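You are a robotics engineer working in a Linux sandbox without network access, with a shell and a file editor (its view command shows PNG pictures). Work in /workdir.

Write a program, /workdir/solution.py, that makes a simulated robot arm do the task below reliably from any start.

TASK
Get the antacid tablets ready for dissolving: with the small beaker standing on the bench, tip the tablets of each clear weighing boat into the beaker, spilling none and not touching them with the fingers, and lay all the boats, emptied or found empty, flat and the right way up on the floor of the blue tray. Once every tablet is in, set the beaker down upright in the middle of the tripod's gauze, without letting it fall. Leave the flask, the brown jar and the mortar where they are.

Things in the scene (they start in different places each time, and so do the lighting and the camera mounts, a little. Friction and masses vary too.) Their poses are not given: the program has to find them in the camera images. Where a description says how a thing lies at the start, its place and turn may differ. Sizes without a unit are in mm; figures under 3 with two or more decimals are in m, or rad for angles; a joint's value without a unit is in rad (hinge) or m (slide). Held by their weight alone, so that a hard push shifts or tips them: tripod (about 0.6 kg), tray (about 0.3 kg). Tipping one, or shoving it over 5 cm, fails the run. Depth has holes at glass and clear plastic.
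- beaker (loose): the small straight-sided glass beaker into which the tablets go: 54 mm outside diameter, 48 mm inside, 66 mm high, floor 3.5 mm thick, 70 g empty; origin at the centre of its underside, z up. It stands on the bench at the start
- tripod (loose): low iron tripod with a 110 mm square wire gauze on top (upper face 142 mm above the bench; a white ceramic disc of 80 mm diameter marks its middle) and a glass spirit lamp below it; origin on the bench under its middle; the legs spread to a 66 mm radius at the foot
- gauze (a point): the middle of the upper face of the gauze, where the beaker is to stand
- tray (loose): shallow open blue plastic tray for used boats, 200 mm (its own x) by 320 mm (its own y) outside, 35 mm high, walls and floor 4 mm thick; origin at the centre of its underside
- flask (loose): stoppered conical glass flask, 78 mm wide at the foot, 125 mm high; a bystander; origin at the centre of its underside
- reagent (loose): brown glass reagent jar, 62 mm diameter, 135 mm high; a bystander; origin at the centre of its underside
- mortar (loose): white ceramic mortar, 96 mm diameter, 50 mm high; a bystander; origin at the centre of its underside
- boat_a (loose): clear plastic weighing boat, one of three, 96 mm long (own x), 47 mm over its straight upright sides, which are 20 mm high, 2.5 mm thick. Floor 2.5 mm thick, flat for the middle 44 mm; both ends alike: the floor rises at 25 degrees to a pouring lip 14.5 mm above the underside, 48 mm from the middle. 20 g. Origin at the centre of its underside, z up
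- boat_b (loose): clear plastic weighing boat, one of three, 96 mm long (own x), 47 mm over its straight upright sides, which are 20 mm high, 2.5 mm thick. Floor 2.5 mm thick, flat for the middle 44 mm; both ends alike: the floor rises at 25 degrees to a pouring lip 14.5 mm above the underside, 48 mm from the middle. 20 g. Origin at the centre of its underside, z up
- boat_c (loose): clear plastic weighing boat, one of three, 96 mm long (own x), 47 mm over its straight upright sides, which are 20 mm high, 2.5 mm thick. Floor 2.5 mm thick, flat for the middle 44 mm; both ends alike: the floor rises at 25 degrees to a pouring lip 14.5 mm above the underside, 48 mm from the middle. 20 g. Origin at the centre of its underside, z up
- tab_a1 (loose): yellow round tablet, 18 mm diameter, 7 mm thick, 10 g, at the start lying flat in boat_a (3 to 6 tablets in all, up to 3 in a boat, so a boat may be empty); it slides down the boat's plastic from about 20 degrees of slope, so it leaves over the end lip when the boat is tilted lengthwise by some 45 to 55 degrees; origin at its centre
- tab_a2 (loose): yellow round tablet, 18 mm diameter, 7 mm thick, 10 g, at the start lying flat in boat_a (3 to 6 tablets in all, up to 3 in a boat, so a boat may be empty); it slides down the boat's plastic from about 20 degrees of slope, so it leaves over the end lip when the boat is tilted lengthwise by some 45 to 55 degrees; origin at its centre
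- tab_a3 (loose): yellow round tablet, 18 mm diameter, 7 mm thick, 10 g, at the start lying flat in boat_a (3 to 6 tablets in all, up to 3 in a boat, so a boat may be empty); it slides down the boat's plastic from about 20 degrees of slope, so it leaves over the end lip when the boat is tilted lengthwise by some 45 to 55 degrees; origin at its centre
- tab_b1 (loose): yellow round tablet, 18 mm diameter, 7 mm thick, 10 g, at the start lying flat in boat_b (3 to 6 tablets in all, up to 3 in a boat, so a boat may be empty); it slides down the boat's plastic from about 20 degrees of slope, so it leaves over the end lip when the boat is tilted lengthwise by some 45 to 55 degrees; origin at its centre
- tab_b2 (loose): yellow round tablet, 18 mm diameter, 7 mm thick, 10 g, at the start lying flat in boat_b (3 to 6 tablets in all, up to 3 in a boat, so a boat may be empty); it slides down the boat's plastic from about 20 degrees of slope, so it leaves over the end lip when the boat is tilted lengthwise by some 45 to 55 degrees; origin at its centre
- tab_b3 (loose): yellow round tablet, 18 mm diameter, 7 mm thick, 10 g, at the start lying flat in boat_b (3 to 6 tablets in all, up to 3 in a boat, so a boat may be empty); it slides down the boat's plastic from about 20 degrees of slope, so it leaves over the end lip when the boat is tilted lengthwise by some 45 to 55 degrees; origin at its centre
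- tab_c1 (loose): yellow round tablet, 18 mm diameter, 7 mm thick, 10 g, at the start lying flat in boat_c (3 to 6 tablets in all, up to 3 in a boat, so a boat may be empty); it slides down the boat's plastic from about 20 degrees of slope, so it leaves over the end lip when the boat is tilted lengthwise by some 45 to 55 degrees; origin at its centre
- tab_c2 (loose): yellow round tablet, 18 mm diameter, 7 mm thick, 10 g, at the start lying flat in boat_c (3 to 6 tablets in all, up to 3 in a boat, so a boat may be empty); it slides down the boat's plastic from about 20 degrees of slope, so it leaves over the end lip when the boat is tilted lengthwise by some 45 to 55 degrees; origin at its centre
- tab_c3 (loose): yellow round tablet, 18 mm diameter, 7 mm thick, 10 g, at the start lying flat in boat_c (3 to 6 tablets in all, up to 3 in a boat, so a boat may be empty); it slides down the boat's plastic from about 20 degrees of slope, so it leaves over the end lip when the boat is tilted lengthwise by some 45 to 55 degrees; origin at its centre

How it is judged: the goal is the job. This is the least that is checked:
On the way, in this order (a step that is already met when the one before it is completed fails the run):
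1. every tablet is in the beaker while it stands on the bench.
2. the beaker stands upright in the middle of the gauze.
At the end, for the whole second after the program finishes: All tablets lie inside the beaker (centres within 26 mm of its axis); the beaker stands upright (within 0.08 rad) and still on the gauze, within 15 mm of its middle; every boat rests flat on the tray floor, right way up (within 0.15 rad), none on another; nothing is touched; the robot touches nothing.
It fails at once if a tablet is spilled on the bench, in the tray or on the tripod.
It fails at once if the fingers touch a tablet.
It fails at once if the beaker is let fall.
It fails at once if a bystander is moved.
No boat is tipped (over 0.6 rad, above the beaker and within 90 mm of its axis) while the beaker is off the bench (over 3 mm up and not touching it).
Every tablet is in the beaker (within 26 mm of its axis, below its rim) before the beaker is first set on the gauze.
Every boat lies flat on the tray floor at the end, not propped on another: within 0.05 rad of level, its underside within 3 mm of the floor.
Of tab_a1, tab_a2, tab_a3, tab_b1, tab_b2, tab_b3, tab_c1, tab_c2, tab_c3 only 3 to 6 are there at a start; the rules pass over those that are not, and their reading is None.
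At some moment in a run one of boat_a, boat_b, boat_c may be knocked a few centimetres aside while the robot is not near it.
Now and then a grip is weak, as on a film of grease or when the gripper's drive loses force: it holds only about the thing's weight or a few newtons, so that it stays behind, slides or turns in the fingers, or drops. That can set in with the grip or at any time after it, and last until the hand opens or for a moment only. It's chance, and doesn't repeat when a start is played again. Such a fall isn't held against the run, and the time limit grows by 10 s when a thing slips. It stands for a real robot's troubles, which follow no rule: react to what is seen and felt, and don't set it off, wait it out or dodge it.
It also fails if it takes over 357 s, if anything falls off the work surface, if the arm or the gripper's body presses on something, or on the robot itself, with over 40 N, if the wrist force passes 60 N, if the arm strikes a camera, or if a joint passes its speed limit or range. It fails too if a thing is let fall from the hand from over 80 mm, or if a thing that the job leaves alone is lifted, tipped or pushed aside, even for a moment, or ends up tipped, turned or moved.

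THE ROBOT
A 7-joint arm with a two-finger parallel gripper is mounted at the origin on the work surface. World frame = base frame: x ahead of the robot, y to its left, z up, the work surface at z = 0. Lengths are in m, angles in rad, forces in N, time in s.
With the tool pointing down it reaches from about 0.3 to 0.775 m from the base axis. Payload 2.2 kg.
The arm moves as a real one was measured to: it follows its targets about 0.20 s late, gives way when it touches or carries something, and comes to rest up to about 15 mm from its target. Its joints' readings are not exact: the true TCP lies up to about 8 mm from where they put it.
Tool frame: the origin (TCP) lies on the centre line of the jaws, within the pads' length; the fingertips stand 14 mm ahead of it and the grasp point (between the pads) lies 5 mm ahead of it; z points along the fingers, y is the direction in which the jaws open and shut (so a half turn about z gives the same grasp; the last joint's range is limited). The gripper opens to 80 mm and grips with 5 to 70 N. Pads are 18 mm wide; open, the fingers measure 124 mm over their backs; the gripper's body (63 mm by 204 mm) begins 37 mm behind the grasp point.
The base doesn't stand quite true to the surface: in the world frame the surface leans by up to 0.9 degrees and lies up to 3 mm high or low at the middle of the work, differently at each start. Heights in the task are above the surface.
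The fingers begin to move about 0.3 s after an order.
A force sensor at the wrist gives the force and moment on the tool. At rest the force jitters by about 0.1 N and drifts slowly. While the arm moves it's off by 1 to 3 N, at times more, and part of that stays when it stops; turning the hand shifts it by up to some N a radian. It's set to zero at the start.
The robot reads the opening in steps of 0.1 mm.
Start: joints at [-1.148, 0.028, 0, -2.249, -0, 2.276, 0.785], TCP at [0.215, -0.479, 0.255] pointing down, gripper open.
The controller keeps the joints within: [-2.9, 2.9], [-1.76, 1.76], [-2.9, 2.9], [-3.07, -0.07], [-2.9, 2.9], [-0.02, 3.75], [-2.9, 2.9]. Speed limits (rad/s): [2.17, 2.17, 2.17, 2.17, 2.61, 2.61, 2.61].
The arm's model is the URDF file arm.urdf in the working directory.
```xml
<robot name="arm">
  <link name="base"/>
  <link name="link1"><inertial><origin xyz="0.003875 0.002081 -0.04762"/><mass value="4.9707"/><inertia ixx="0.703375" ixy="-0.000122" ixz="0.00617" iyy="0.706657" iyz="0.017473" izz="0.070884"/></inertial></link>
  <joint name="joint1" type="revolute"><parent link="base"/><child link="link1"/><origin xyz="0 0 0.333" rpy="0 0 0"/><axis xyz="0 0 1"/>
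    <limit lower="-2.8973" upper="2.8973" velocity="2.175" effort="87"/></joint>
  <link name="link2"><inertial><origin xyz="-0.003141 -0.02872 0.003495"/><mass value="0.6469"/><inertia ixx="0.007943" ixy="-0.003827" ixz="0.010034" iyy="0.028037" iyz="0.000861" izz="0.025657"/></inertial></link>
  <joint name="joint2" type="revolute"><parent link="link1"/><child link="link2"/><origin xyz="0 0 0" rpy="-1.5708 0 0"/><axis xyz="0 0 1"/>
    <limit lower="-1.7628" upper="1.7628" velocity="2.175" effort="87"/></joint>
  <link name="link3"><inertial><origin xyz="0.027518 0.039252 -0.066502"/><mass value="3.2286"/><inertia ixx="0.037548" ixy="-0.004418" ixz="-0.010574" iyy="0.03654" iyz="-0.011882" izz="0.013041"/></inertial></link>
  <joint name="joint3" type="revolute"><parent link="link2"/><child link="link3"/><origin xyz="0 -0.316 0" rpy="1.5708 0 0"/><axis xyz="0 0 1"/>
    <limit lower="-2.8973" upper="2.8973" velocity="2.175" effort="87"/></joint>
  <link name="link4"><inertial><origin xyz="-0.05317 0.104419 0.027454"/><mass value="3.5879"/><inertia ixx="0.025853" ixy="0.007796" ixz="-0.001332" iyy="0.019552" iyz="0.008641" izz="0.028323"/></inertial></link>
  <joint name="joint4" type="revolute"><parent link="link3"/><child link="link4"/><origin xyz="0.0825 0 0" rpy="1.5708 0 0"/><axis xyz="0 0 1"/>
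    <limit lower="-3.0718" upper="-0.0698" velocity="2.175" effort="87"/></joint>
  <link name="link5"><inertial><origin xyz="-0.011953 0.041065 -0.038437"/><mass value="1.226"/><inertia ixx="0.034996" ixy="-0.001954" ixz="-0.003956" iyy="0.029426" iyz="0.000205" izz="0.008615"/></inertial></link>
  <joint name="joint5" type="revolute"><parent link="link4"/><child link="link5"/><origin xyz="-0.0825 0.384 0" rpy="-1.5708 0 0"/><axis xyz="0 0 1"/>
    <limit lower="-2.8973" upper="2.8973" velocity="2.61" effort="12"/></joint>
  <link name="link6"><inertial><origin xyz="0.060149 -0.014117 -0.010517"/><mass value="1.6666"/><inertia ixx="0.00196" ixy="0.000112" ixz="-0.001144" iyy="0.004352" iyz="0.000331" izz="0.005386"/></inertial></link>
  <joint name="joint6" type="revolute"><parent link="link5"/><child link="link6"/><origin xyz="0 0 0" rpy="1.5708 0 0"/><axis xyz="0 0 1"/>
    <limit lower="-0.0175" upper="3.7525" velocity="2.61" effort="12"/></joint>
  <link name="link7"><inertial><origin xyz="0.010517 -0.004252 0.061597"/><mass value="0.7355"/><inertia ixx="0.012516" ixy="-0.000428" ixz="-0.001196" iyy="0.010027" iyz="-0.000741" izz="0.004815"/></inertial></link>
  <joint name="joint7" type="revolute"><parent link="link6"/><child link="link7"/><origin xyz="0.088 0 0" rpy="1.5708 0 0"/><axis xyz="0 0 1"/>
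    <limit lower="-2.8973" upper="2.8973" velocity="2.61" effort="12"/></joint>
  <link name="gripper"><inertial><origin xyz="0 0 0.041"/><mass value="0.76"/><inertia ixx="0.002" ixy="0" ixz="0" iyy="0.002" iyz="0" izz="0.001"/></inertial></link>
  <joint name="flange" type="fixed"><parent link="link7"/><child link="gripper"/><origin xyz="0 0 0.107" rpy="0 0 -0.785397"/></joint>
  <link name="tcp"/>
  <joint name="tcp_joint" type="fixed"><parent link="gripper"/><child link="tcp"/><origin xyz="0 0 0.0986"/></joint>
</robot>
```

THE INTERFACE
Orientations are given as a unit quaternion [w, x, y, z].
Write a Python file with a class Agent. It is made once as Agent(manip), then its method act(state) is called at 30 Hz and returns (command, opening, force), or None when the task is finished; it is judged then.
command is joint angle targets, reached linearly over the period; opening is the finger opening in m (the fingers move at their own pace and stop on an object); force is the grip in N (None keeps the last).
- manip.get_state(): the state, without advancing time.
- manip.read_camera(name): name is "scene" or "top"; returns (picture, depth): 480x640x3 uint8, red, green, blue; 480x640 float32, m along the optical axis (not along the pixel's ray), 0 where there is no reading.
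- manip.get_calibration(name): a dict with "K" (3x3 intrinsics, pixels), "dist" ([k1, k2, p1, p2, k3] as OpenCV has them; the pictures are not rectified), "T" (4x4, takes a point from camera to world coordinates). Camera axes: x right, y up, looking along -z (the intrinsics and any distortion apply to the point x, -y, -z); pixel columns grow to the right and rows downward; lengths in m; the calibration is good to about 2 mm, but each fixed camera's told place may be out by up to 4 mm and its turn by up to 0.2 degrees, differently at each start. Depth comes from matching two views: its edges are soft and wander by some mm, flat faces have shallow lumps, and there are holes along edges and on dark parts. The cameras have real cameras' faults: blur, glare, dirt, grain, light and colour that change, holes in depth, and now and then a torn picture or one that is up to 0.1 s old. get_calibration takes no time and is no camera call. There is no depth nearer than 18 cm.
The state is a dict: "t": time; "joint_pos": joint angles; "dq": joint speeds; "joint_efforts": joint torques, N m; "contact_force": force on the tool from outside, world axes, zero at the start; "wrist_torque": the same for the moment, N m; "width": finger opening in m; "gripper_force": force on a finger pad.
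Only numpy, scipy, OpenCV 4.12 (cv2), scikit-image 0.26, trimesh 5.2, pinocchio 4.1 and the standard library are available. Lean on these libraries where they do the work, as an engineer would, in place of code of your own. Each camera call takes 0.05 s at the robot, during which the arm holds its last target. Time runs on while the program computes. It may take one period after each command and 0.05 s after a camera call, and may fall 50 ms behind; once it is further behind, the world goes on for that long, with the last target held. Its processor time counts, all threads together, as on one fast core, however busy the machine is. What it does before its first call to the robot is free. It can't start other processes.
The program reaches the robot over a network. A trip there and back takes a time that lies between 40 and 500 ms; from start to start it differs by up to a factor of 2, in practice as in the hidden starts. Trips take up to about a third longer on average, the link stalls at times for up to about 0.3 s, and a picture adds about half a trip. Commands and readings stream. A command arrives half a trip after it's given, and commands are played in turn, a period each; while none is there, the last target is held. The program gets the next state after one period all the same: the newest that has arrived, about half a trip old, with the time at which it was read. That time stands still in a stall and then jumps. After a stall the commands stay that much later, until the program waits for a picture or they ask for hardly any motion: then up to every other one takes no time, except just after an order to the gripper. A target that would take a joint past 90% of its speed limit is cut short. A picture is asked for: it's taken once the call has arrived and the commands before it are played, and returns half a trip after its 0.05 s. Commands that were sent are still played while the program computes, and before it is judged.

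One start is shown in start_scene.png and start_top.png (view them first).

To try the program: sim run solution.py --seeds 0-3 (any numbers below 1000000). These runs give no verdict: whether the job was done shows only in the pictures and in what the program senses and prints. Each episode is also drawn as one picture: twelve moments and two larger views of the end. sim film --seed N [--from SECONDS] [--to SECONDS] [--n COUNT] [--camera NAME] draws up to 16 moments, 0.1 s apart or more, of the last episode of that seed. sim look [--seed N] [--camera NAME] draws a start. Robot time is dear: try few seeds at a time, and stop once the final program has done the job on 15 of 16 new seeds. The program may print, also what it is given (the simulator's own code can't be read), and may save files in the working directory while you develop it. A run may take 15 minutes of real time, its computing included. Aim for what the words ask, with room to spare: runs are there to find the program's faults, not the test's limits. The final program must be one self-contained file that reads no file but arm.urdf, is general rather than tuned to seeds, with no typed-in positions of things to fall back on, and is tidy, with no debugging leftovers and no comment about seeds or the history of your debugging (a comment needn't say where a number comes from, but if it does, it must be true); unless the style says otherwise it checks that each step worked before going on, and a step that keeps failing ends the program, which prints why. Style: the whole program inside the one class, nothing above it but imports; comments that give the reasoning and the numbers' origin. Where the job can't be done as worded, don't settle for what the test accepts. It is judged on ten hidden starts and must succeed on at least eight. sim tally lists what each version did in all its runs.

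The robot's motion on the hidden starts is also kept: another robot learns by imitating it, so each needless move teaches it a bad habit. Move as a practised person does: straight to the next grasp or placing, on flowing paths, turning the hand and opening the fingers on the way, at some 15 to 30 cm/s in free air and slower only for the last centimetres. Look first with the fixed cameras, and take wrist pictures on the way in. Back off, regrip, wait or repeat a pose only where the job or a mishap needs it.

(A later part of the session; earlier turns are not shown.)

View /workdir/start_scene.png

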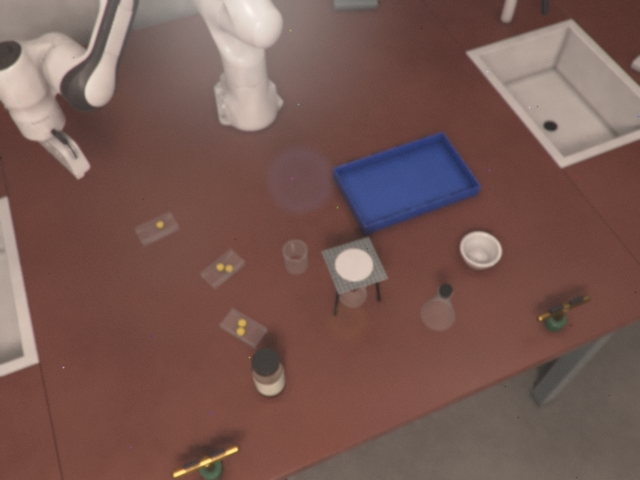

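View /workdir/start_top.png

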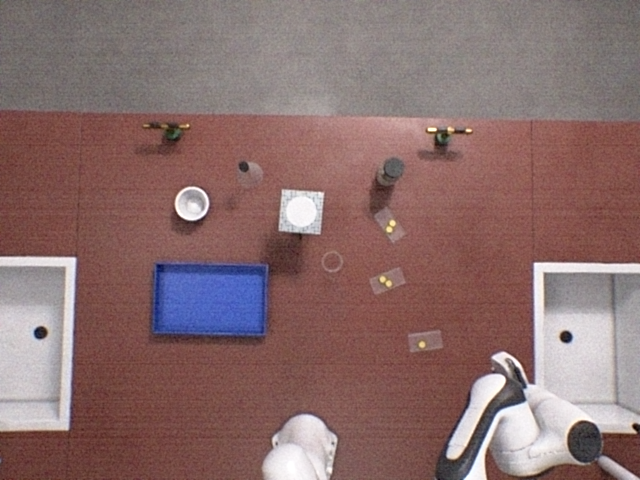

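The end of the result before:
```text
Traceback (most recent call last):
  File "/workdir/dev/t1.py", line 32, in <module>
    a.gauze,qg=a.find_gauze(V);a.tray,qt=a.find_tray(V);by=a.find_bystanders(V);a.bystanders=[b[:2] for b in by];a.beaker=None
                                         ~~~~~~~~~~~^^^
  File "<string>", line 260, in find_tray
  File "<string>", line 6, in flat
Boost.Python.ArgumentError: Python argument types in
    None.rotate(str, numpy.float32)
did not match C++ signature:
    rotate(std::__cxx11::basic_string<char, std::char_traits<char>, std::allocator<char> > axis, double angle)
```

```bash
cd /workdir; sed -i "s/rotate('z',yaw)/rotate('z',float(yaw))/" dev/t1.py; OMP_NUM_THREADS=1 python3 dev/t1.py
```

```text
0 1 0.48 0.57 0.46 [0.97, 0.9, 0.7] [0.8  0.74 0.62 0.8 ] [[-11.9, 0.9], [-14.3, 2.2]] 0.24 0.21 0.17
1 2 0.54 0.48 0.69 [0.77, 0.69, 0.62] [0.81 0.83 0.78 0.84 0.66 0.78] [[4.2, -6.3], [3.3, -5.5], [1.8, -4.3]] 0.34 0.28 0.12
2 3 0.54 0.61 0.56 [0.99, 0.91, 0.75] [0.77 0.84 0.71 0.81 0.81 0.78 0.65 0.75] [[-5.0, 5.3], [-5.4, 2.7], [-4.8, 4.5], [-5.5, 5.9]] 0.19 0.22 0.15
3 3 0.56 0.63 0.70 [0.91, 0.88, 0.67] [0.8  0.8  0.8  0.84 0.76 0.82 0.47 0.78] [[3.7, 0.8], [2.9, 1.3], [2.0, 0.2], [1.7, 1.0]] 0.27 0.19 0.16
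4 3 0.54 0.61 0.61 [0.96, 0.97, 0.79] [0.81 0.82 0.83 0.84 0.79 0.88 0.44 0.77] [[-3.4, 1.8], [-3.1, 0.4], [-3.7, 0.8], [-6.1, 3.0]] 0.27 0.20 0.12
5 3 0.60 0.53 0.69 [0.85, 0.83, 0.78] [0.85 0.83 0.73 0.86 0.81 0.85 0.54 0.78] [[0.9, -4.0], [-0.5, -3.1], [0.1, -4.0], [-3.3, -2.0]] 0.24 0.17 0.16
6 3 0.65 0.56 0.68 [0.88, 0.87, 0.73] [0.8  0.79 0.81 0.85 0.75 0.84 0.47 0.79] [[1.6, 2.9], [1.7, 2.3], [1.3, 2.1], [0.1, 3.6]] 0.29 0.23 0.15
7 3 0.57 0.74 0.60 [0.96, 0.87, 0.7] [0.81 0.86 0.84 0.86 0.82 0.84 0.5  0.82] [[-3.6, 3.4], [-3.1, 3.2], [-4.7, 3.5], [-4.9, 5.1]] 0.29 0.21 0.18
8 3 0.55 0.66 0.66 [0.81, 0.9, 0.58] [0.83 0.9  0.78 0.81 0.8  0.74 0.44 0.8 ] [[5.3, -0.0], [6.6, -0.4], [6.0, -0.5], [3.7, -0.7]] 0.28 0.21 0.16
9 2 0.53 0.51 0.54 [0.99, 0.94, 0.72] [0.81 0.85 0.78 0.85 0.43 0.77] [[-6.0, 2.1], [-7.1, 2.2], [-8.0, 2.6]] 0.28 0.26 0.10
10 3 0.62 0.54 0.65 [0.93, 0.78, 0.71] [0.79 0.82 0.82 0.88 0.8  0.83 0.42 0.78] [[1.3, 3.5], [1.7, 3.8], [2.5, 3.6], [0.6, 4.5]] 0.19 0.16 0.15
11 3 0.50 0.72 0.72 [0.84, 0.79, 0.68] [0.8  0.82 0.79 0.83 0.82 0.84 0.52 0.78] [[2.4, -2.2], [2.8, -2.1], [3.0, -1.9], [-0.5, -2.0]] 0.24 0.17 0.13
12 3 0.54 0.69 0.54 [0.84, 0.79, 0.62] [0.81 0.83 0.81 0.77 0.81 0.85 0.62 0.65] [[5.1, -3.5], [5.0, -3.4], [5.1, -3.3], [5.1, -5.5]] 0.23 0.16 0.14
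13 3 0.52 0.75 0.73 [0.88, 0.74, 0.76] [0.8  0.85 0.81 0.86 0.77 0.8  0.63 0.75] [[2.3, 1.2], [1.6, 0.8], [2.1, 0.3], [0.5, 2.3]] 0.24 0.18 0.14
14 3 0.58 0.61 0.63 [0.95, 0.92, 0.75] [0.8  0.78 0.77 0.83 0.83 0.83 0.62 0.71] [[-2.8, -0.4], [-3.2, -1.0], [-3.6, 0.2], [-4.2, -1.9]] 0.24 0.22 0.16
15 3 0.60 0.75 0.76 [0.91, 0.84, 0.66] [0.8  0.85 0.78 0.8  0.8  0.85 0.67 0.79] [[2.5, -0.1], [2.9, -1.2], [2.7, -0.9], [2.1, -1.6]] 0.27 0.21 0.16
16 1 0.49 0.53 0.63 [0.7, 0.62, 0.6] [0.79 0.85 0.64 0.79] [[6.6, -5.5], [4.4, -3.5]] 0.26 0.23 0.15
17 1 0.55 0.59 0.58 [0.86, 0.73, 0.68] [0.75 0.83 0.53 0.84] [[3.9, 7.7], [2.6, 7.8]] 0.31 0.26 0.15
18 0 0.60 0.67 0.61 [0.95, 0.81, 0.73] [0.68 0.71] [[-7.3, -1.5]] 0.26 0.29 0.17
19 3 0.63 0.72 0.71 [0.88, 0.83, 0.71] [0.79 0.84 0.82 0.82 0.8  0.84 0.64 0.78] [[3.7, 0.6], [4.5, 1.5], [2.9, 1.1], [1.8, 3.2]] 0.25 0.23 0.16
20 2 0.60 0.68 0.57 [0.97, 0.9, 0.72] [0.82 0.77 0.79 0.84 0.46 0.78] [[-6.3, -2.8], [-6.6, -2.3], [-7.9, 0.2]] 0.28 0.27 0.14
21 3 0.59 0.64 0.71 [0.91, 0.84, 0.74] [0.79 0.86 0.74 0.8  0.81 0.87 0.53 0.77] [[2.5, 0.3], [3.1, -0.6], [3.0, 2.1], [1.1, -0.3]] 0.29 0.21 0.15
22 3 0.63 0.70 0.60 [0.99, 0.9, 0.66] [0.81 0.84 0.79 0.78 0.79 0.79 0.52 0.74] [[-2.7, 4.1], [-2.3, 3.2], [-2.5, 5.0], [-3.7, 3.9]] 0.26 0.21 0.17
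23 3 0.56 0.79 0.53 [0.96, 0.96, 0.71] [0.77 0.85 0.73 0.85 0.82 0.83 0.64 0.76] [[-2.7, 4.8], [-2.0, 5.6], [-2.5, 5.6], [-4.8, 7.0]] 0.30 0.20 0.17
24 3 0.56 0.60 0.50 [0.79, 0.68, 0.66] [0.8  0.84 0.83 0.83 0.79 0.84 0.46 0.79] [[2.2, -6.7], [2.4, -6.9], [1.5, -6.4], [1.6, -7.5]] 0.30 0.22 0.17
25 3 0.60 0.73 0.74 [0.88, 0.71, 0.65] [0.79 0.82 0.78 0.78 0.79 0.85 0.61 0.78] [[1.3, -2.4], [2.3, -3.0], [-0.4, -2.3], [-0.3, -2.9]] 0.28 0.21 0.17
26 3 0.50 0.63 0.66 [0.82, 0.74, 0.67] [0.79 0.84 0.77 0.85 0.8  0.84 0.7  0.79] [[7.0, 2.6], [6.4, 1.8], [6.3, 2.2], [5.3, 3.3]] 0.28 0.19 0.17
27 3 0.54 0.82 0.67 [0.94, 0.83, 0.7] [0.8  0.83 0.8  0.77 0.77 0.78 0.68 0.66] [[-0.2, 5.4], [-0.4, 6.8], [-0.0, 5.2], [-1.4, 4.4]] 0.27 0.23 0.19
28 3 0.64 0.81 0.73 [0.96, 0.94, 0.8] [0.83 0.84 0.78 0.85 0.8  0.85 0.63 0.77] [[-0.5, 2.8], [0.1, 1.6], [-0.3, 1.8], [0.4, 0.8]] 0.28 0.19 0.16
29 3 0.53 0.56 0.70 [0.72, 0.81, 0.6] [0.8  0.85 0.79 0.85 0.8  0.77 0.49 0.82] [[3.9, -3.0], [5.8, -1.8], [4.3, -2.8], [3.7, -0.7]] 0.27 0.19 0.16
30 3 0.47 0.68 0.71 [0.83, 0.62, 0.54] [0.8  0.88 0.79 0.83 0.79 0.85 0.59 0.8 ] [[3.0, -0.1], [5.2, -0.1], [3.3, 0.1], [2.9, 1.8]] 0.27 0.22 0.14
31 1 0.53 0.58 0.51 [0.95, 0.96, 0.71] [0.75 0.83 0.59 0.77] [[-7.5, -1.9], [-11.7, 0.3]] 0.26 0.28 0.16
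32 2 0.53 0.62 0.61 [0.91, 0.76, 0.69] [0.83 0.86 0.78 0.8  0.63 0.82] [[-4.5, -6.6], [-5.0, -7.0], [-6.2, -4.3]] 0.30 0.26 0.15
33 3 0.67 0.67 0.75 [0.93, 0.95, 0.68] [0.82 0.79 0.78 0.83 0.75 0.84 0.56 0.8 ] [[-0.3, 2.0], [0.3, 1.1], [-0.9, 1.6], [-0.8, 1.1]] 0.26 0.17 0.15
34 3 0.51 0.89 0.75 [0.92, 0.94, 0.74] [0.77 0.8  0.82 0.85 0.79 0.88 0.63 0.77] [[1.6, -0.0], [1.5, -0.2], [0.7, -0.2], [-0.4, 0.9]] 0.26 0.19 0.15
35 3 0.53 0.61 0.62 [0.9, 0.76, 0.66] [0.81 0.79 0.8  0.88 0.79 0.86 0.65 0.73] [[0.6, -4.9], [1.3, -5.1], [0.8, -3.3], [-0.1, -5.3]] 0.24 0.19 0.15
36 2 0.54 0.72 0.59 [0.95, 0.96, 0.76] [0.82 0.86 0.81 0.82 0.59 0.79] [[0.3, 6.3], [1.3, 6.3], [-0.9, 7.2]] 0.28 0.25 0.17
37 2 0.52 0.67 0.53 [0.88, 0.73, 0.69] [0.8  0.85 0.78 0.86 0.61 0.8 ] [[-3.5, -8.4], [-4.1, -8.4], [-5.7, -7.8]] 0.26 0.26 0.16
38 3 0.56 0.43 0.60 [0.93, 0.77, 0.59] [0.83 0.83 0.79 0.81 0.76 0.85 0.55 0.7 ] [[3.0, 3.6], [2.3, 4.5], [2.4, 4.7], [2.2, 2.3]] 0.30 0.20 0.17
39 3 0.53 0.67 0.64 [0.87, 0.8, 0.62] [0.8  0.85 0.81 0.85 0.77 0.82 0.57 0.77] [[4.6, 3.1], [4.7, 4.9], [4.7, 4.1], [3.4, 3.3]] 0.24 0.21 0.16
40 0 0.52 0.47 0.53 [0.8, 0.72, 0.57] [0.63 0.8 ] [[3.3, 9.1]] 0.25 0.24 0.14
41 3 0.64 0.80 0.69 [0.92, 0.72, 0.61] [0.79 0.81 0.83 0.87 0.77 0.85 0.45 0.78] [[1.0, -1.7], [0.4, -2.0], [2.2, -0.9], [-1.2, -0.3]] 0.24 0.17 0.14
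```

```bash
cd /workdir; cat >> dev/p_vision.py <<'E'

    def shift_cameras(self, gap):
        """The scene camera sees things gap away from where the top one does. Their mounts are
        equally uncertain, so each takes half the blame."""
        self.cams["top"].T[:2, 3] += gap / 2
        self.cams["scene"].T[:2, 3] -= gap / 2

    def coarse_gap(self, views):
        top, scene = (self.clear_map([v], 0.012) for v in views)
        top, scene = (cv2.GaussianBlur(np.maximum(m, 0), (0, 0), 1) for m in (top, scene))
        n = 7  # cells: the mounts' errors add up to 20 mm at worst
        match = cv2.matchTemplate(scene, top[n:-n, n:-n], cv2.TM_CCORR)
        return (np.array(np.unravel_index(match.argmax(), match.shape)) - n) * self.CELL
E
python3 - <<'E'
s=open('dev/t1.py').read()
s=s.replace("    a.gauze,qg","    g=a.coarse_gap(V);a.shift_cameras(g);V=[a.view(n,*sh[n]) for n in sh]\n    a.gauze,qg")
s=s.replace("    out[i]=","""    if i<16:
        row=[]
        for T,parts in((a.beaker,a.beaker_parts),(B[0],a.boat_parts)):
          for v in V:
            T2,_=a.fit_standing([v],parts,T,[],parts is a.boat_parts);c=a.evidence(v,parts,T2);m=a.outline(c.cam,parts,T2,c.box)
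            row.append(cv2.resize((np.dstack([c.weight*.3,m,c.seen])*255).astype(np.uint8),(240,240),interpolation=0))
        RR.append(np.hstack(row))
    out[i]=""").replace("out={}","RR=[];out={}")
s+="cv2.imwrite('pics/c.png',np.hstack([np.vstack(RR[:6]),np.vstack(RR[6:12])]))\n"
open('dev/t1.py','w').write(s)
E
OMP_NUM_THREADS=1 python3 dev/t1.py | cut -c1-200
```

View /workdir/pics/c.png

View /workdir/pics/b.png

```text
0 3 0.62 0.58 0.70 [0.93, 0.73, 0.74] [0.8  0.74 0.8  0.87 0.8  0.84 0.63 0.8 ] [[-0.1, 0.9], [-0.9, 0.0], [-0.3, 0.9], [-2.3, 2.0]] 0.31 0.21 0.16
1 3 0.61 0.49 0.69 [0.95, 0.91, 0.76] [0.81 0.82 0.78 0.85 0.78 0.85 0.67 0.78] [[-1.7, -0.4], [-2.6, 0.3], [-2.2, 0.2], [-4.0, 1.5]] 0.30 0.19 0.16
2 3 0.57 0.66 0.67 [0.95, 0.85, 0.75] [0.8  0.78 0.77 0.84 0.71 0.81 0.65 0.75] [[-1.4, 1.4], [-1.9, 2.1], [-2.5, -0.1], [-2.6, 2.9]] 0.33 0.20 0.15
3 3 0.55 0.62 0.65 [0.98, 0.93, 0.71] [0.79 0.84 0.8  0.8  0.76 0.82 0.47 0.79] [[-3.0, 1.4], [-2.3, 0.9], [-3.6, 0.3], [-4.3, 0.9]] 0.34 0.22 0.18
4 3 0.55 0.66 0.64 [0.92, 0.96, 0.8] [0.81 0.83 0.82 0.84 0.79 0.87 0.44 0.77] [[-0.3, 1.8], [-0.2, 0.3], [-0.1, 0.3], [-3.0, 2.8]] 0.33 0.21 0.15
5 3 0.60 0.53 0.61 [0.93, 0.95, 0.77] [0.83 0.85 0.75 0.86 0.81 0.85 0.52 0.78] [[-1.8, -1.0], [-3.2, -0.9], [-3.0, -1.1], [-6.3, 1.2]] 0.31 0.20 0.16
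6 3 0.65 0.56 0.68 [0.89, 0.93, 0.74] [0.8  0.79 0.82 0.85 0.75 0.85 0.49 0.78] [[-1.3, -0.2], [-1.3, -0.7], [-1.7, -0.9], [-2.8, 0.7]] 0.33 0.17 0.15
7 3 0.58 0.74 0.71 [0.89, 0.81, 0.67] [0.81 0.86 0.84 0.87 0.82 0.84 0.5  0.82] [[-0.3, 0.6], [0.1, 0.3], [-1.6, 0.4], [-1.9, 2.3]] 0.30 0.20 0.15
8 3 0.57 0.66 0.71 [0.93, 0.98, 0.67] [0.82 0.9  0.78 0.82 0.79 0.74 0.46 0.79] [[-0.8, -0.3], [0.6, -0.5], [-0.3, -0.6], [-2.5, -0.8]] 0.31 0.19 0.15
9 3 0.57 0.44 0.69 [0.92, 0.84, 0.72] [0.81 0.86 0.81 0.83 0.79 0.85 0.41 0.77] [[-0.0, -0.9], [-0.4, -1.3], [-1.0, -1.1], [-2.4, -0.8]] 0.32 0.18 0.15
10 3 0.62 0.57 0.67 [0.96, 0.89, 0.74] [0.79 0.84 0.82 0.88 0.79 0.83 0.43 0.78] [[-1.1, 0.3], [-1.1, 0.9], [-0.4, 0.6], [-2.9, 1.5]] 0.31 0.18 0.17
11 3 0.51 0.74 0.69 [0.92, 0.82, 0.73] [0.8  0.81 0.81 0.84 0.8  0.84 0.5  0.78] [[-0.6, 0.7], [-0.0, 0.8], [-0.6, 0.6], [-3.2, 1.0]] 0.33 0.19 0.15
12 3 0.56 0.75 0.63 [0.95, 0.95, 0.69] [0.81 0.83 0.81 0.78 0.81 0.85 0.63 0.65] [[-0.9, -0.5], [-1.1, -0.4], [-1.0, -0.0], [-1.0, -2.5]] 0.32 0.18 0.15
13 3 0.51 0.74 0.70 [0.93, 0.84, 0.77] [0.81 0.85 0.8  0.88 0.78 0.79 0.64 0.75] [[-0.2, 1.0], [-1.1, 0.7], [-1.0, 0.2], [-2.2, 2.0]] 0.30 0.17 0.15
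14 3 0.60 0.66 0.68 [0.93, 0.86, 0.74] [0.8  0.78 0.77 0.83 0.83 0.83 0.61 0.71] [[0.2, -0.2], [-0.2, -1.0], [-0.7, 0.2], [-1.0, -1.9]] 0.30 0.18 0.15
15 3 0.60 0.79 0.76 [0.94, 0.9, 0.7] [0.81 0.84 0.77 0.8  0.8  0.85 0.67 0.79] [[-0.2, -0.1], [-0.2, -1.3], [-0.4, -0.5], [-1.1, -1.6]] 0.30 0.17 0.15
16 3 0.58 0.54 0.68 [0.93, 0.92, 0.76] [0.82 0.84 0.81 0.85 0.79 0.85 0.61 0.79] [[-1.8, 0.3], [-1.7, 0.9], [-2.4, 0.4], [-4.4, 2.4]] 0.31 0.18 0.15
17 3 0.60 0.60 0.69 [0.94, 0.91, 0.71] [0.78 0.85 0.77 0.84 0.82 0.85 0.54 0.84] [[-3.3, -1.2], [-1.8, -0.8], [-2.5, 0.1], [-3.5, -1.0]] 0.31 0.18 0.15
18 3 0.66 0.77 0.71 [0.93, 0.64, 0.73] [0.77 0.84 0.79 0.84 0.82 0.72 0.66 0.71] [[-1.4, -0.2], [-2.1, 0.6], [-0.5, 1.4], [-1.1, 1.7]] 0.30 0.18 0.14
19 3 0.62 0.72 0.68 [0.96, 0.93, 0.76] [0.82 0.84 0.79 0.84 0.8  0.84 0.65 0.79] [[-1.4, 1.4], [-2.2, 0.6], [-2.9, 1.2], [-4.1, 3.3]] 0.30 0.19 0.15
20 3 0.64 0.71 0.66 [0.93, 0.81, 0.76] [0.82 0.77 0.78 0.8  0.79 0.84 0.43 0.78] [[0.1, 0.4], [-0.3, 0.9], [-0.8, 0.4], [-2.2, 3.1]] 0.32 0.18 0.14
21 3 0.61 0.63 0.69 [0.96, 0.91, 0.77] [0.79 0.85 0.74 0.78 0.81 0.89 0.51 0.75] [[-0.7, 0.3], [-0.4, -0.6], [0.4, 1.9], [-1.7, -0.6]] 0.32 0.18 0.15
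22 3 0.62 0.69 0.64 [0.99, 0.91, 0.68] [0.81 0.85 0.79 0.79 0.8  0.78 0.51 0.74] [[-2.6, 0.8], [-2.1, 0.2], [-2.5, 2.2], [-3.7, 0.7]] 0.31 0.18 0.15
23 3 0.58 0.81 0.65 [0.95, 0.99, 0.72] [0.75 0.85 0.76 0.86 0.81 0.82 0.65 0.76] [[-2.1, -0.7], [-2.7, -1.1], [-2.5, -0.3], [-4.7, 1.3]] 0.29 0.18 0.13
24 3 0.65 0.64 0.67 [0.92, 0.86, 0.75] [0.81 0.84 0.83 0.83 0.8  0.84 0.47 0.79] [[-0.8, -0.6], [-0.6, -0.8], [-1.6, -0.6], [-1.5, -1.4]] 0.31 0.18 0.15
25 3 0.61 0.79 0.70 [0.95, 0.81, 0.69] [0.79 0.8  0.78 0.77 0.79 0.85 0.58 0.79] [[-1.8, 0.6], [-0.7, -0.1], [-3.4, 0.7], [-3.3, 0.2]] 0.30 0.18 0.15
26 3 0.53 0.62 0.73 [0.96, 0.97, 0.73] [0.79 0.84 0.77 0.85 0.79 0.84 0.7  0.78] [[-1.6, -0.4], [-2.5, -1.3], [-2.3, -0.7], [-3.9, 0.3]] 0.30 0.18 0.15
27 3 0.56 0.85 0.70 [0.88, 0.85, 0.68] [0.79 0.78 0.79 0.83 0.77 0.8  0.67 0.67] [[-0.4, 0.9], [0.0, -0.6], [0.1, -1.0], [-1.7, -1.5]] 0.30 0.17 0.15
28 3 0.63 0.86 0.67 [0.96, 0.97, 0.8] [0.82 0.85 0.78 0.85 0.8  0.85 0.65 0.77] [[-3.3, -0.2], [-2.8, -1.3], [-3.1, -1.0], [-2.7, -2.1]] 0.30 0.17 0.15
29 3 0.53 0.62 0.70 [0.88, 0.97, 0.68] [0.8  0.85 0.77 0.86 0.79 0.77 0.49 0.82] [[-2.0, 0.2], [-0.2, 0.8], [-1.1, 0.2], [-1.8, 2.2]] 0.33 0.19 0.12
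30 3 0.51 0.67 0.69 [0.94, 0.78, 0.55] [0.8  0.83 0.8  0.88 0.79 0.85 0.58 0.78] [[-0.6, -0.1], [-2.7, -0.5], [-2.8, 0.0], [-3.1, 1.9]] 0.27 0.21 0.15
31 3 0.64 0.73 0.69 [0.9, 0.81, 0.74] [0.75 0.83 0.8  0.82 0.82 0.87 0.58 0.77] [[1.2, 1.2], [0.9, -0.1], [-0.9, -0.3], [-2.6, 3.1]] 0.29 0.22 0.17
32 3 0.62 0.66 0.72 [0.97, 0.81, 0.78] [0.82 0.86 0.78 0.8  0.7  0.86 0.62 0.81] [[-1.6, -0.8], [-1.8, -0.7], [-2.6, -1.2], [-3.3, 1.7]] 0.32 0.17 0.15
33 3 0.64 0.64 0.69 [0.97, 0.97, 0.7] [0.83 0.79 0.75 0.84 0.78 0.83 0.56 0.81] [[-3.3, 2.1], [-3.9, 1.7], [-2.7, 0.9], [-3.8, 1.1]] 0.31 0.19 0.15
34 3 0.48 0.90 0.71 [0.96, 0.97, 0.76] [0.76 0.79 0.79 0.87 0.82 0.85 0.67 0.77] [[-1.3, -0.3], [-2.1, -0.2], [-1.6, -0.2], [-3.1, 1.1]] 0.32 0.19 0.15
35 3 0.57 0.66 0.70 [0.98, 0.91, 0.72] [0.8  0.79 0.81 0.87 0.78 0.85 0.66 0.73] [[-2.3, 1.1], [-1.6, 1.1], [-1.9, 2.2], [-2.9, 0.7]] 0.31 0.21 0.14
36 3 0.55 0.79 0.69 [0.97, 0.96, 0.76] [0.82 0.82 0.82 0.86 0.81 0.79 0.59 0.79] [[-1.8, 0.4], [-2.9, 0.1], [-2.3, 1.3], [-3.7, 1.4]] 0.20 0.13 0.09
37 3 0.61 0.77 0.73 [0.94, 0.82, 0.74] [0.84 0.77 0.8  0.85 0.78 0.86 0.59 0.81] [[-1.0, 0.7], [-0.3, 0.7], [-1.1, 0.5], [-2.5, 0.9]] 0.20 0.12 0.09
38 3 0.58 0.45 0.62 [0.96, 0.92, 0.63] [0.82 0.84 0.79 0.81 0.76 0.84 0.53 0.7 ] [[-2.8, 0.6], [-3.7, 1.5], [-3.7, 1.9], [-3.6, -0.4]] 0.22 0.12 0.10
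39 3 0.55 0.71 0.71 [0.95, 0.92, 0.66] [0.8  0.86 0.82 0.85 0.76 0.83 0.56 0.77] [[-1.3, 0.1], [-1.5, 1.5], [-1.5, 0.9], [-2.3, 0.3]] 0.28 0.14 0.13
40 3 0.50 0.51 0.65 [0.98, 0.99, 0.7] [0.75 0.84 0.78 0.85 0.78 0.85 0.63 0.79] [[-4.6, 1.0], [-2.7, 1.4], [-3.1, 1.3], [-5.5, 3.1]] 0.27 0.23 0.17
41 3 0.64 0.83 0.62 [0.96, 0.81, 0.65] [0.79 0.8  0.83 0.87 0.78 0.85 0.47 0.78] [[-2.1, 1.3], [-2.6, 1.0], [-1.0, 1.7], [-4.4, 2.9]] 0.33 0.20 0.16
```

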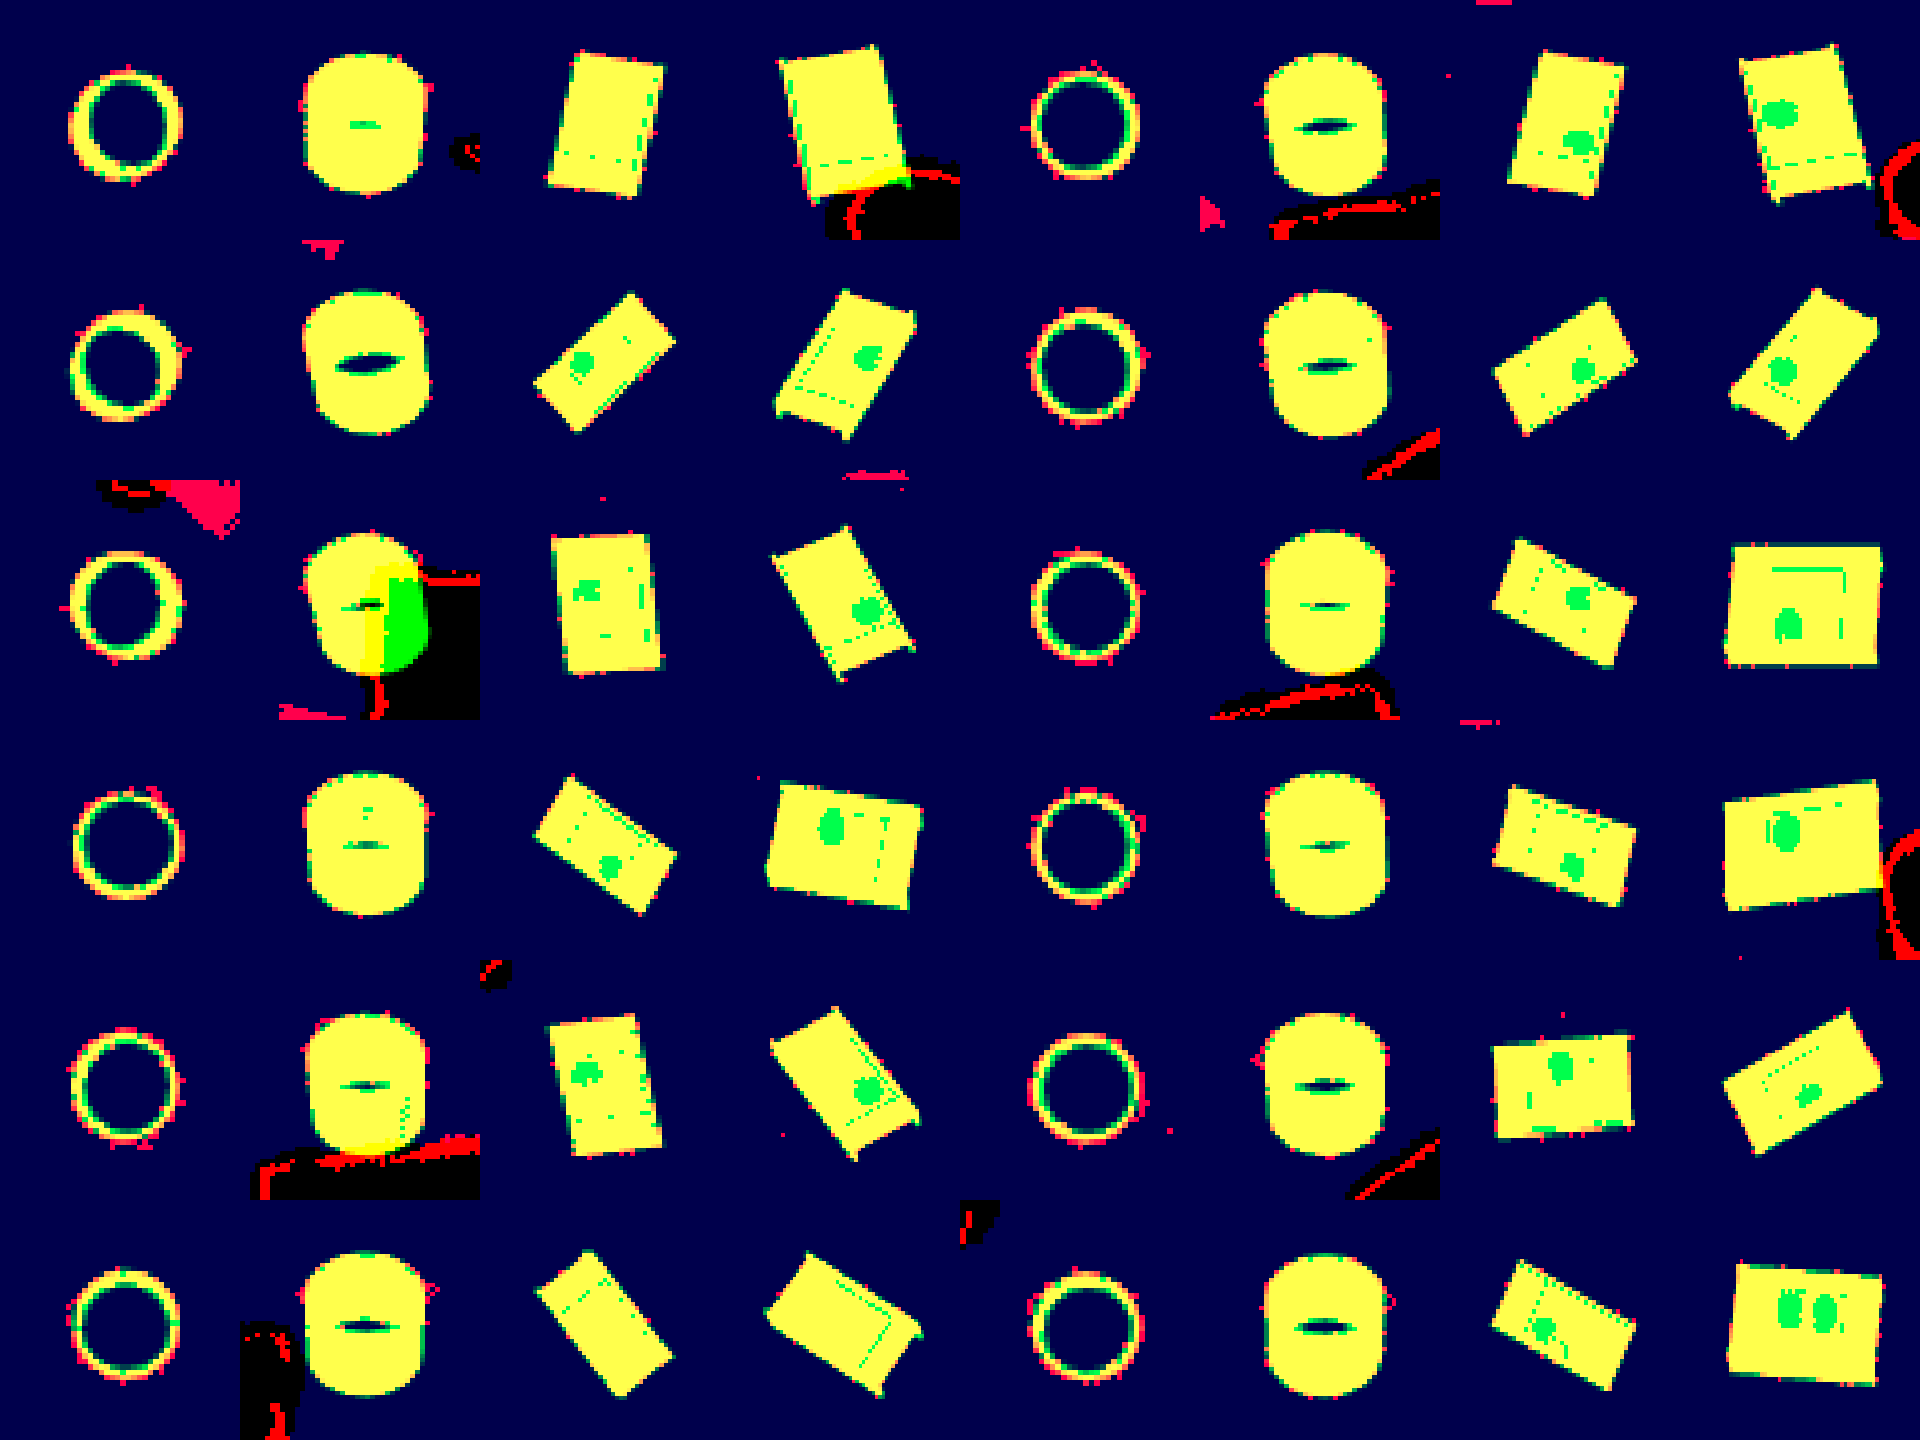

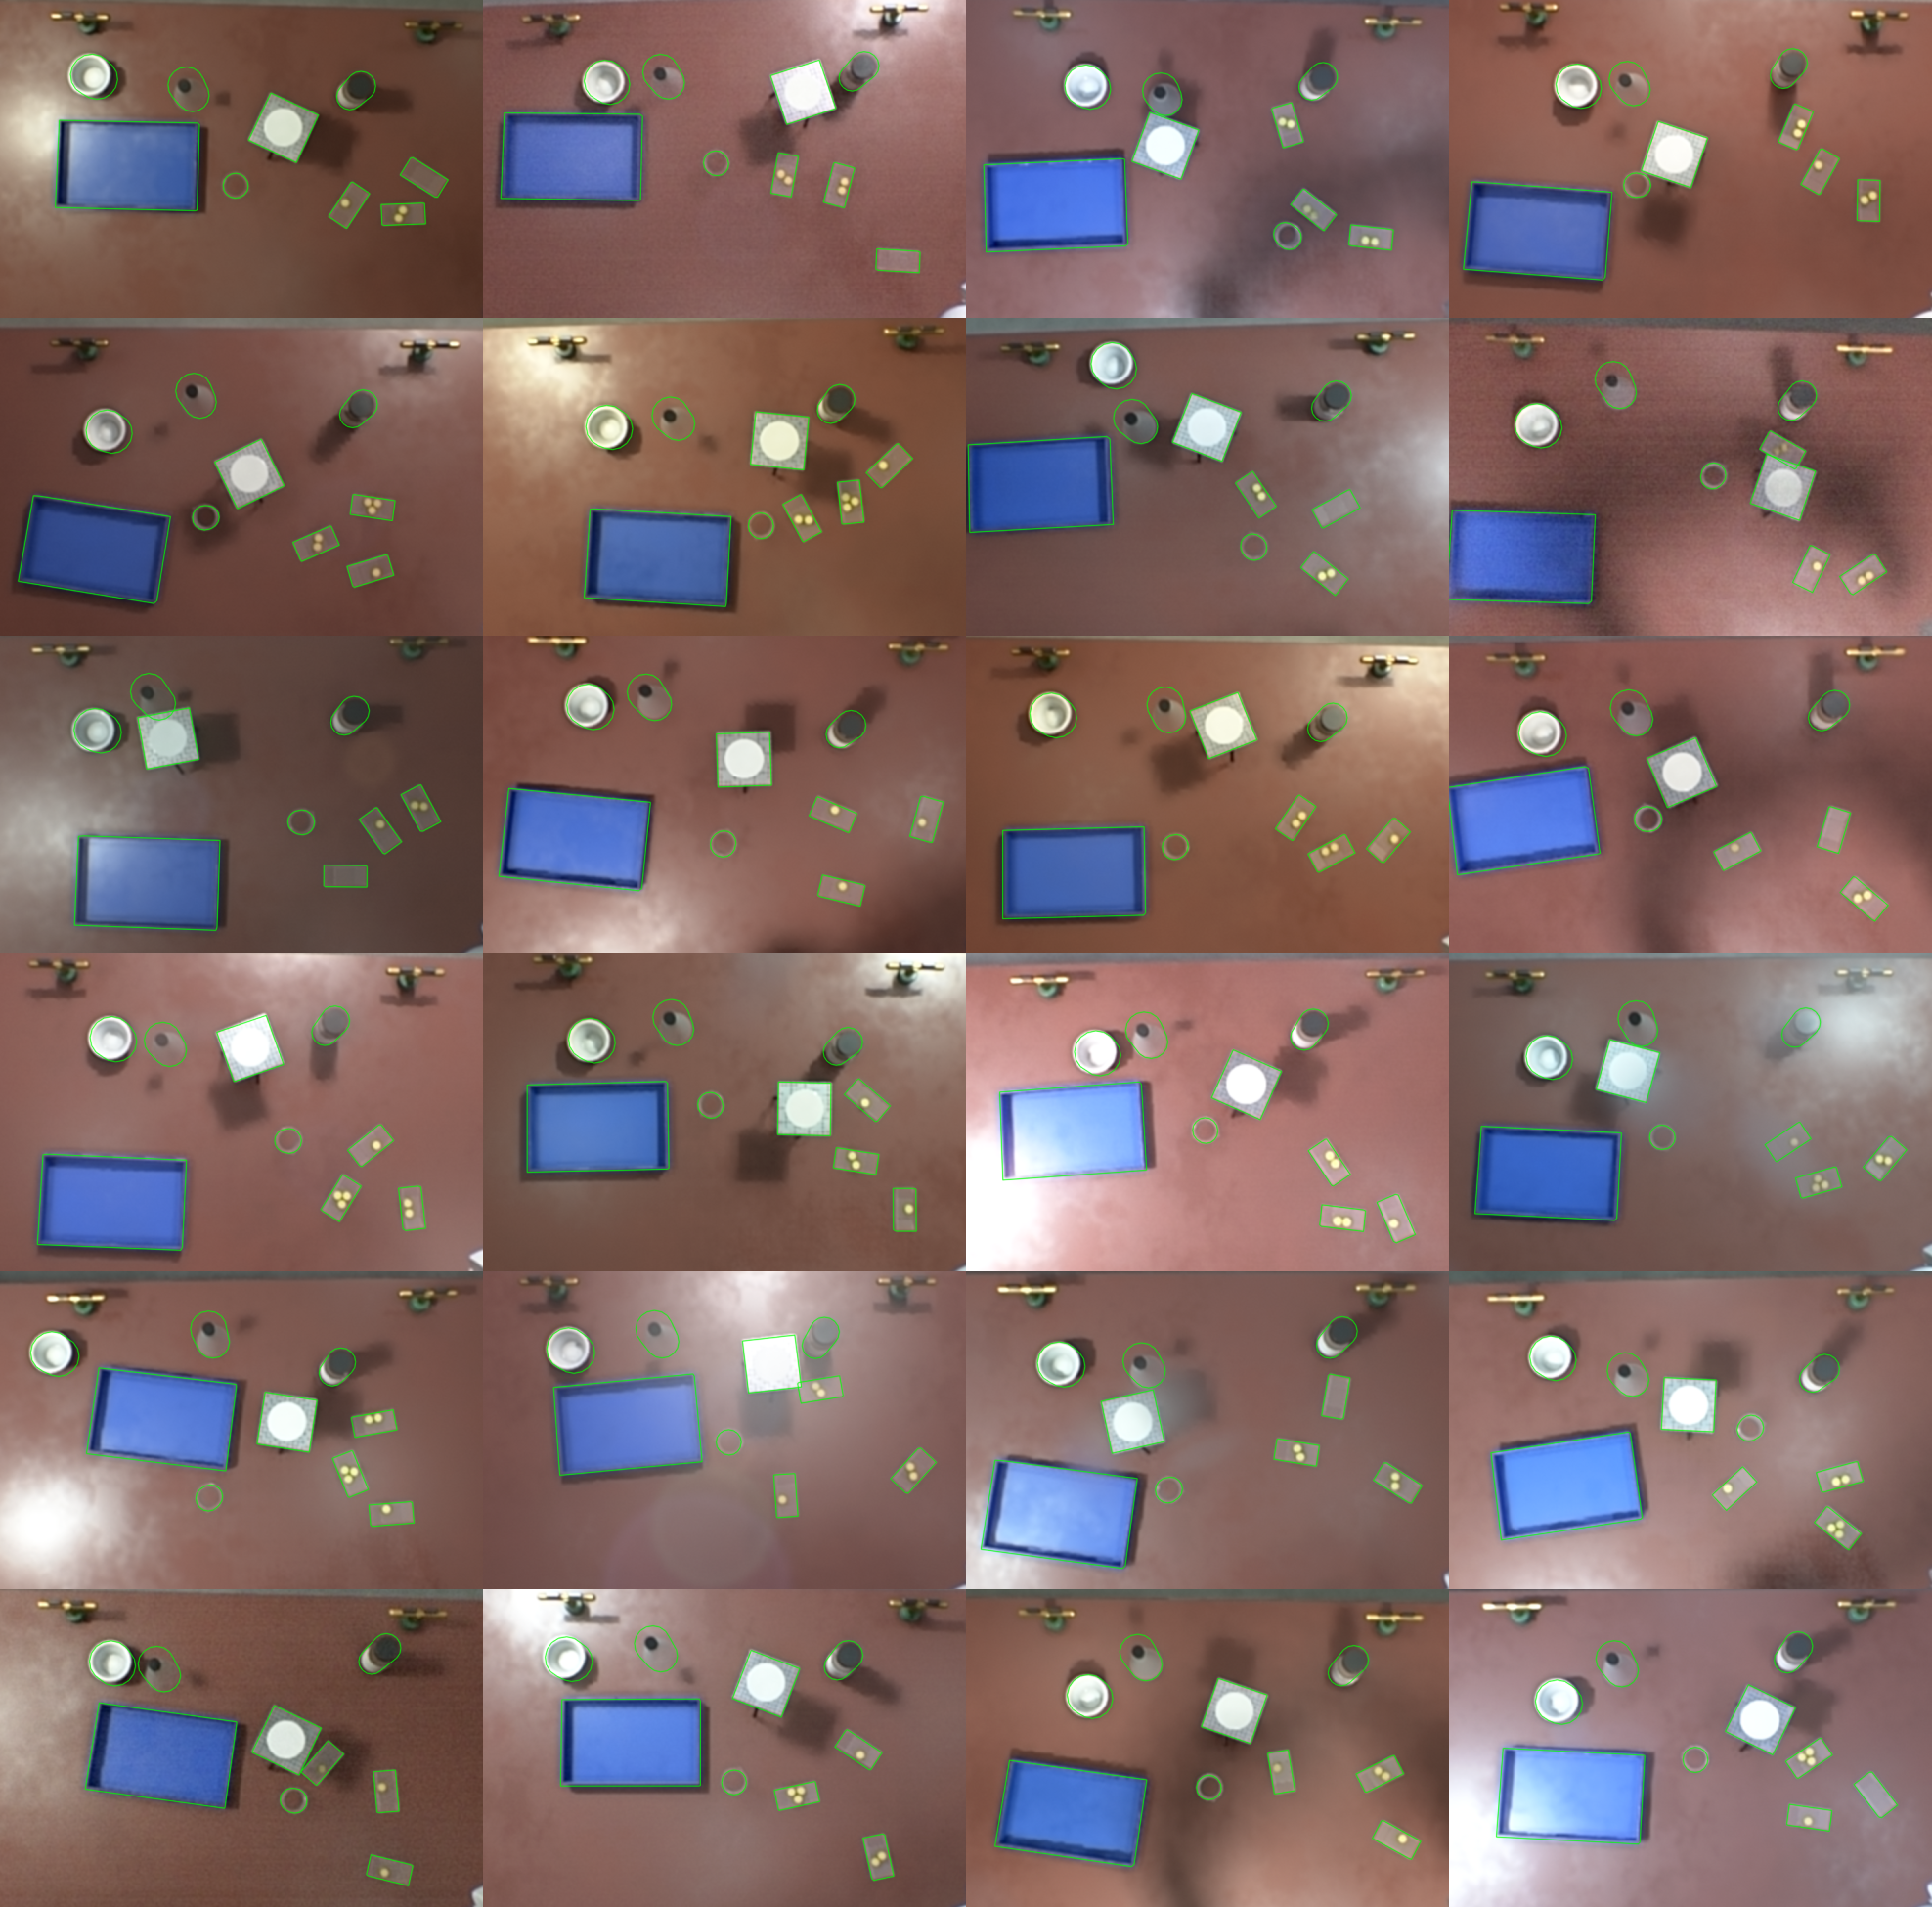

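```bash
cd /workdir; cat > dev/dyn.py <<'E'
import numpy as np, pickle, time, pinocchio as pin
class Agent:
    def __init__(s, manip):
        s.m=manip; s.mod=pin.buildModelFromUrdf('arm.urdf'); s.d=s.mod.createData(); s.f=s.mod.getFrameId('tcp'); s.log=[]; s.g=s.run(); s.w=.08; s.F=20; s.pics=[]; s.tag=''
    def ik(s,T,q):
        for i in range(6):
            J=pin.computeFrameJacobian(s.mod,s.d,q,s.f,pin.LOCAL_WORLD_ALIGNED); pin.framesForwardKinematics(s.mod,s.d,q); M=s.d.oMf[s.f]
            e=np.r_[T[0]-M.translation,pin.log3(T[1]@M.rotation.T)]; J[:,2]*=.3
            dq=J.T@np.linalg.solve(J@J.T+1e-5*np.eye(6),e); dq[2]*=.3; q=q+dq
        return q
    def go(s,x,T,hold=1.0):
        x0=s.x;x=np.array(x,float);n=int(T*30)
        for i in range(1,n+1):
            u=i/n;u=u**3*(10-15*u+6*u*u);s.x=x0+(x-x0)*u
            R=pin.utils.rotate('z',s.x[3])@pin.utils.rotate('y',s.x[4])@np.diag([1.,-1,-1])
            s.q=s.ik((s.x[:3],R),s.q); yield
        for i in range(int(hold*30)): yield
    def pic(s): s.pics.append((s.st,{n:s.m.read_camera(n) for n in('top','scene')}))
    def run(s):
        s.q=s.st['joint_pos'].copy(); pin.framesForwardKinematics(s.mod,s.d,s.q);M=s.d.oMf[s.f]
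        s.x=np.r_[M.translation,np.arctan2(M.rotation[1,0],M.rotation[0,0]),0]
        yield from s.go([.45,-.2,.3,0,0],2,1.5)
        yield from s.go([.5,0,.26,0,-.4],1.5,1.5); s.pic()
        yield from s.go([.53,0,.30,0,.6],3,1.5); s.pic()
        yield from s.go([.5,.25,.26,.6,-.4],2,1.5)
        for d in([.005,0,0],[0,.005,0],[0,0,-.005],[-.01,0,0],[0,-.01,0],[0,0,.01]):
            yield from s.go(s.x+np.r_[d,0,0],.4,1)
        yield from s.go([.3,-.1,.2,-1,-.3],2.5,1)
        yield from s.go([.3,-.1,.04,-1,-.3],1.5,1)
        s.w=.02
        f0=s.st['contact_force'][2]
        for i in range(200):
            yield from s.go(s.x-[0,0,.0005,0,0],1/30+1e-6,0)
            if s.st['contact_force'][2]-f0>8: break
        yield from s.go(s.x,.1,1); s.w=0
        yield from s.go([.3,-.1,.06,-1,-.3],1,1.5); s.w=.08
        yield from s.go(s.x,.1,1.5)
    def act(s, st):
        s.st=st
        try: next(s.g)
        except StopIteration:
            pickle.dump((s.log,s.pics),open('data/dyn_%d.pkl'%(time.time()*1000),'wb')); return None
        s.log.append(dict(st,cmd=s.q.copy(),w=s.w)); return s.q,s.w,s.F
E
sim run dev/dyn.py --seeds 3-4; python3 -c "import matplotlib; print(matplotlib.__version__)"
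```

```text
seed 3: ran (40.24 s)
  peaks (forces smoothed over 0.04 s; joint_speed as a share of its limit): {'wrist_N': 12.56, 'joint_speed': 0.87}
seed 4: ran (39.28 s)
  peaks (forces smoothed over 0.04 s; joint_speed as a share of its limit): {'wrist_N': 12.17, 'joint_speed': 0.87}
seed 3 drawn, picture: /workdir/pics/film_44_3.png
seed 4 drawn, picture: /workdir/pics/film_44_4.png
2 run
Traceback (most recent call last):
  File "<string>", line 1, in <module>
    import matplotlib; print(matplotlib.__version__)
    ^^^^^^^^^^^^^^^^^
ModuleNotFoundError: No module named 'matplotlib'
```

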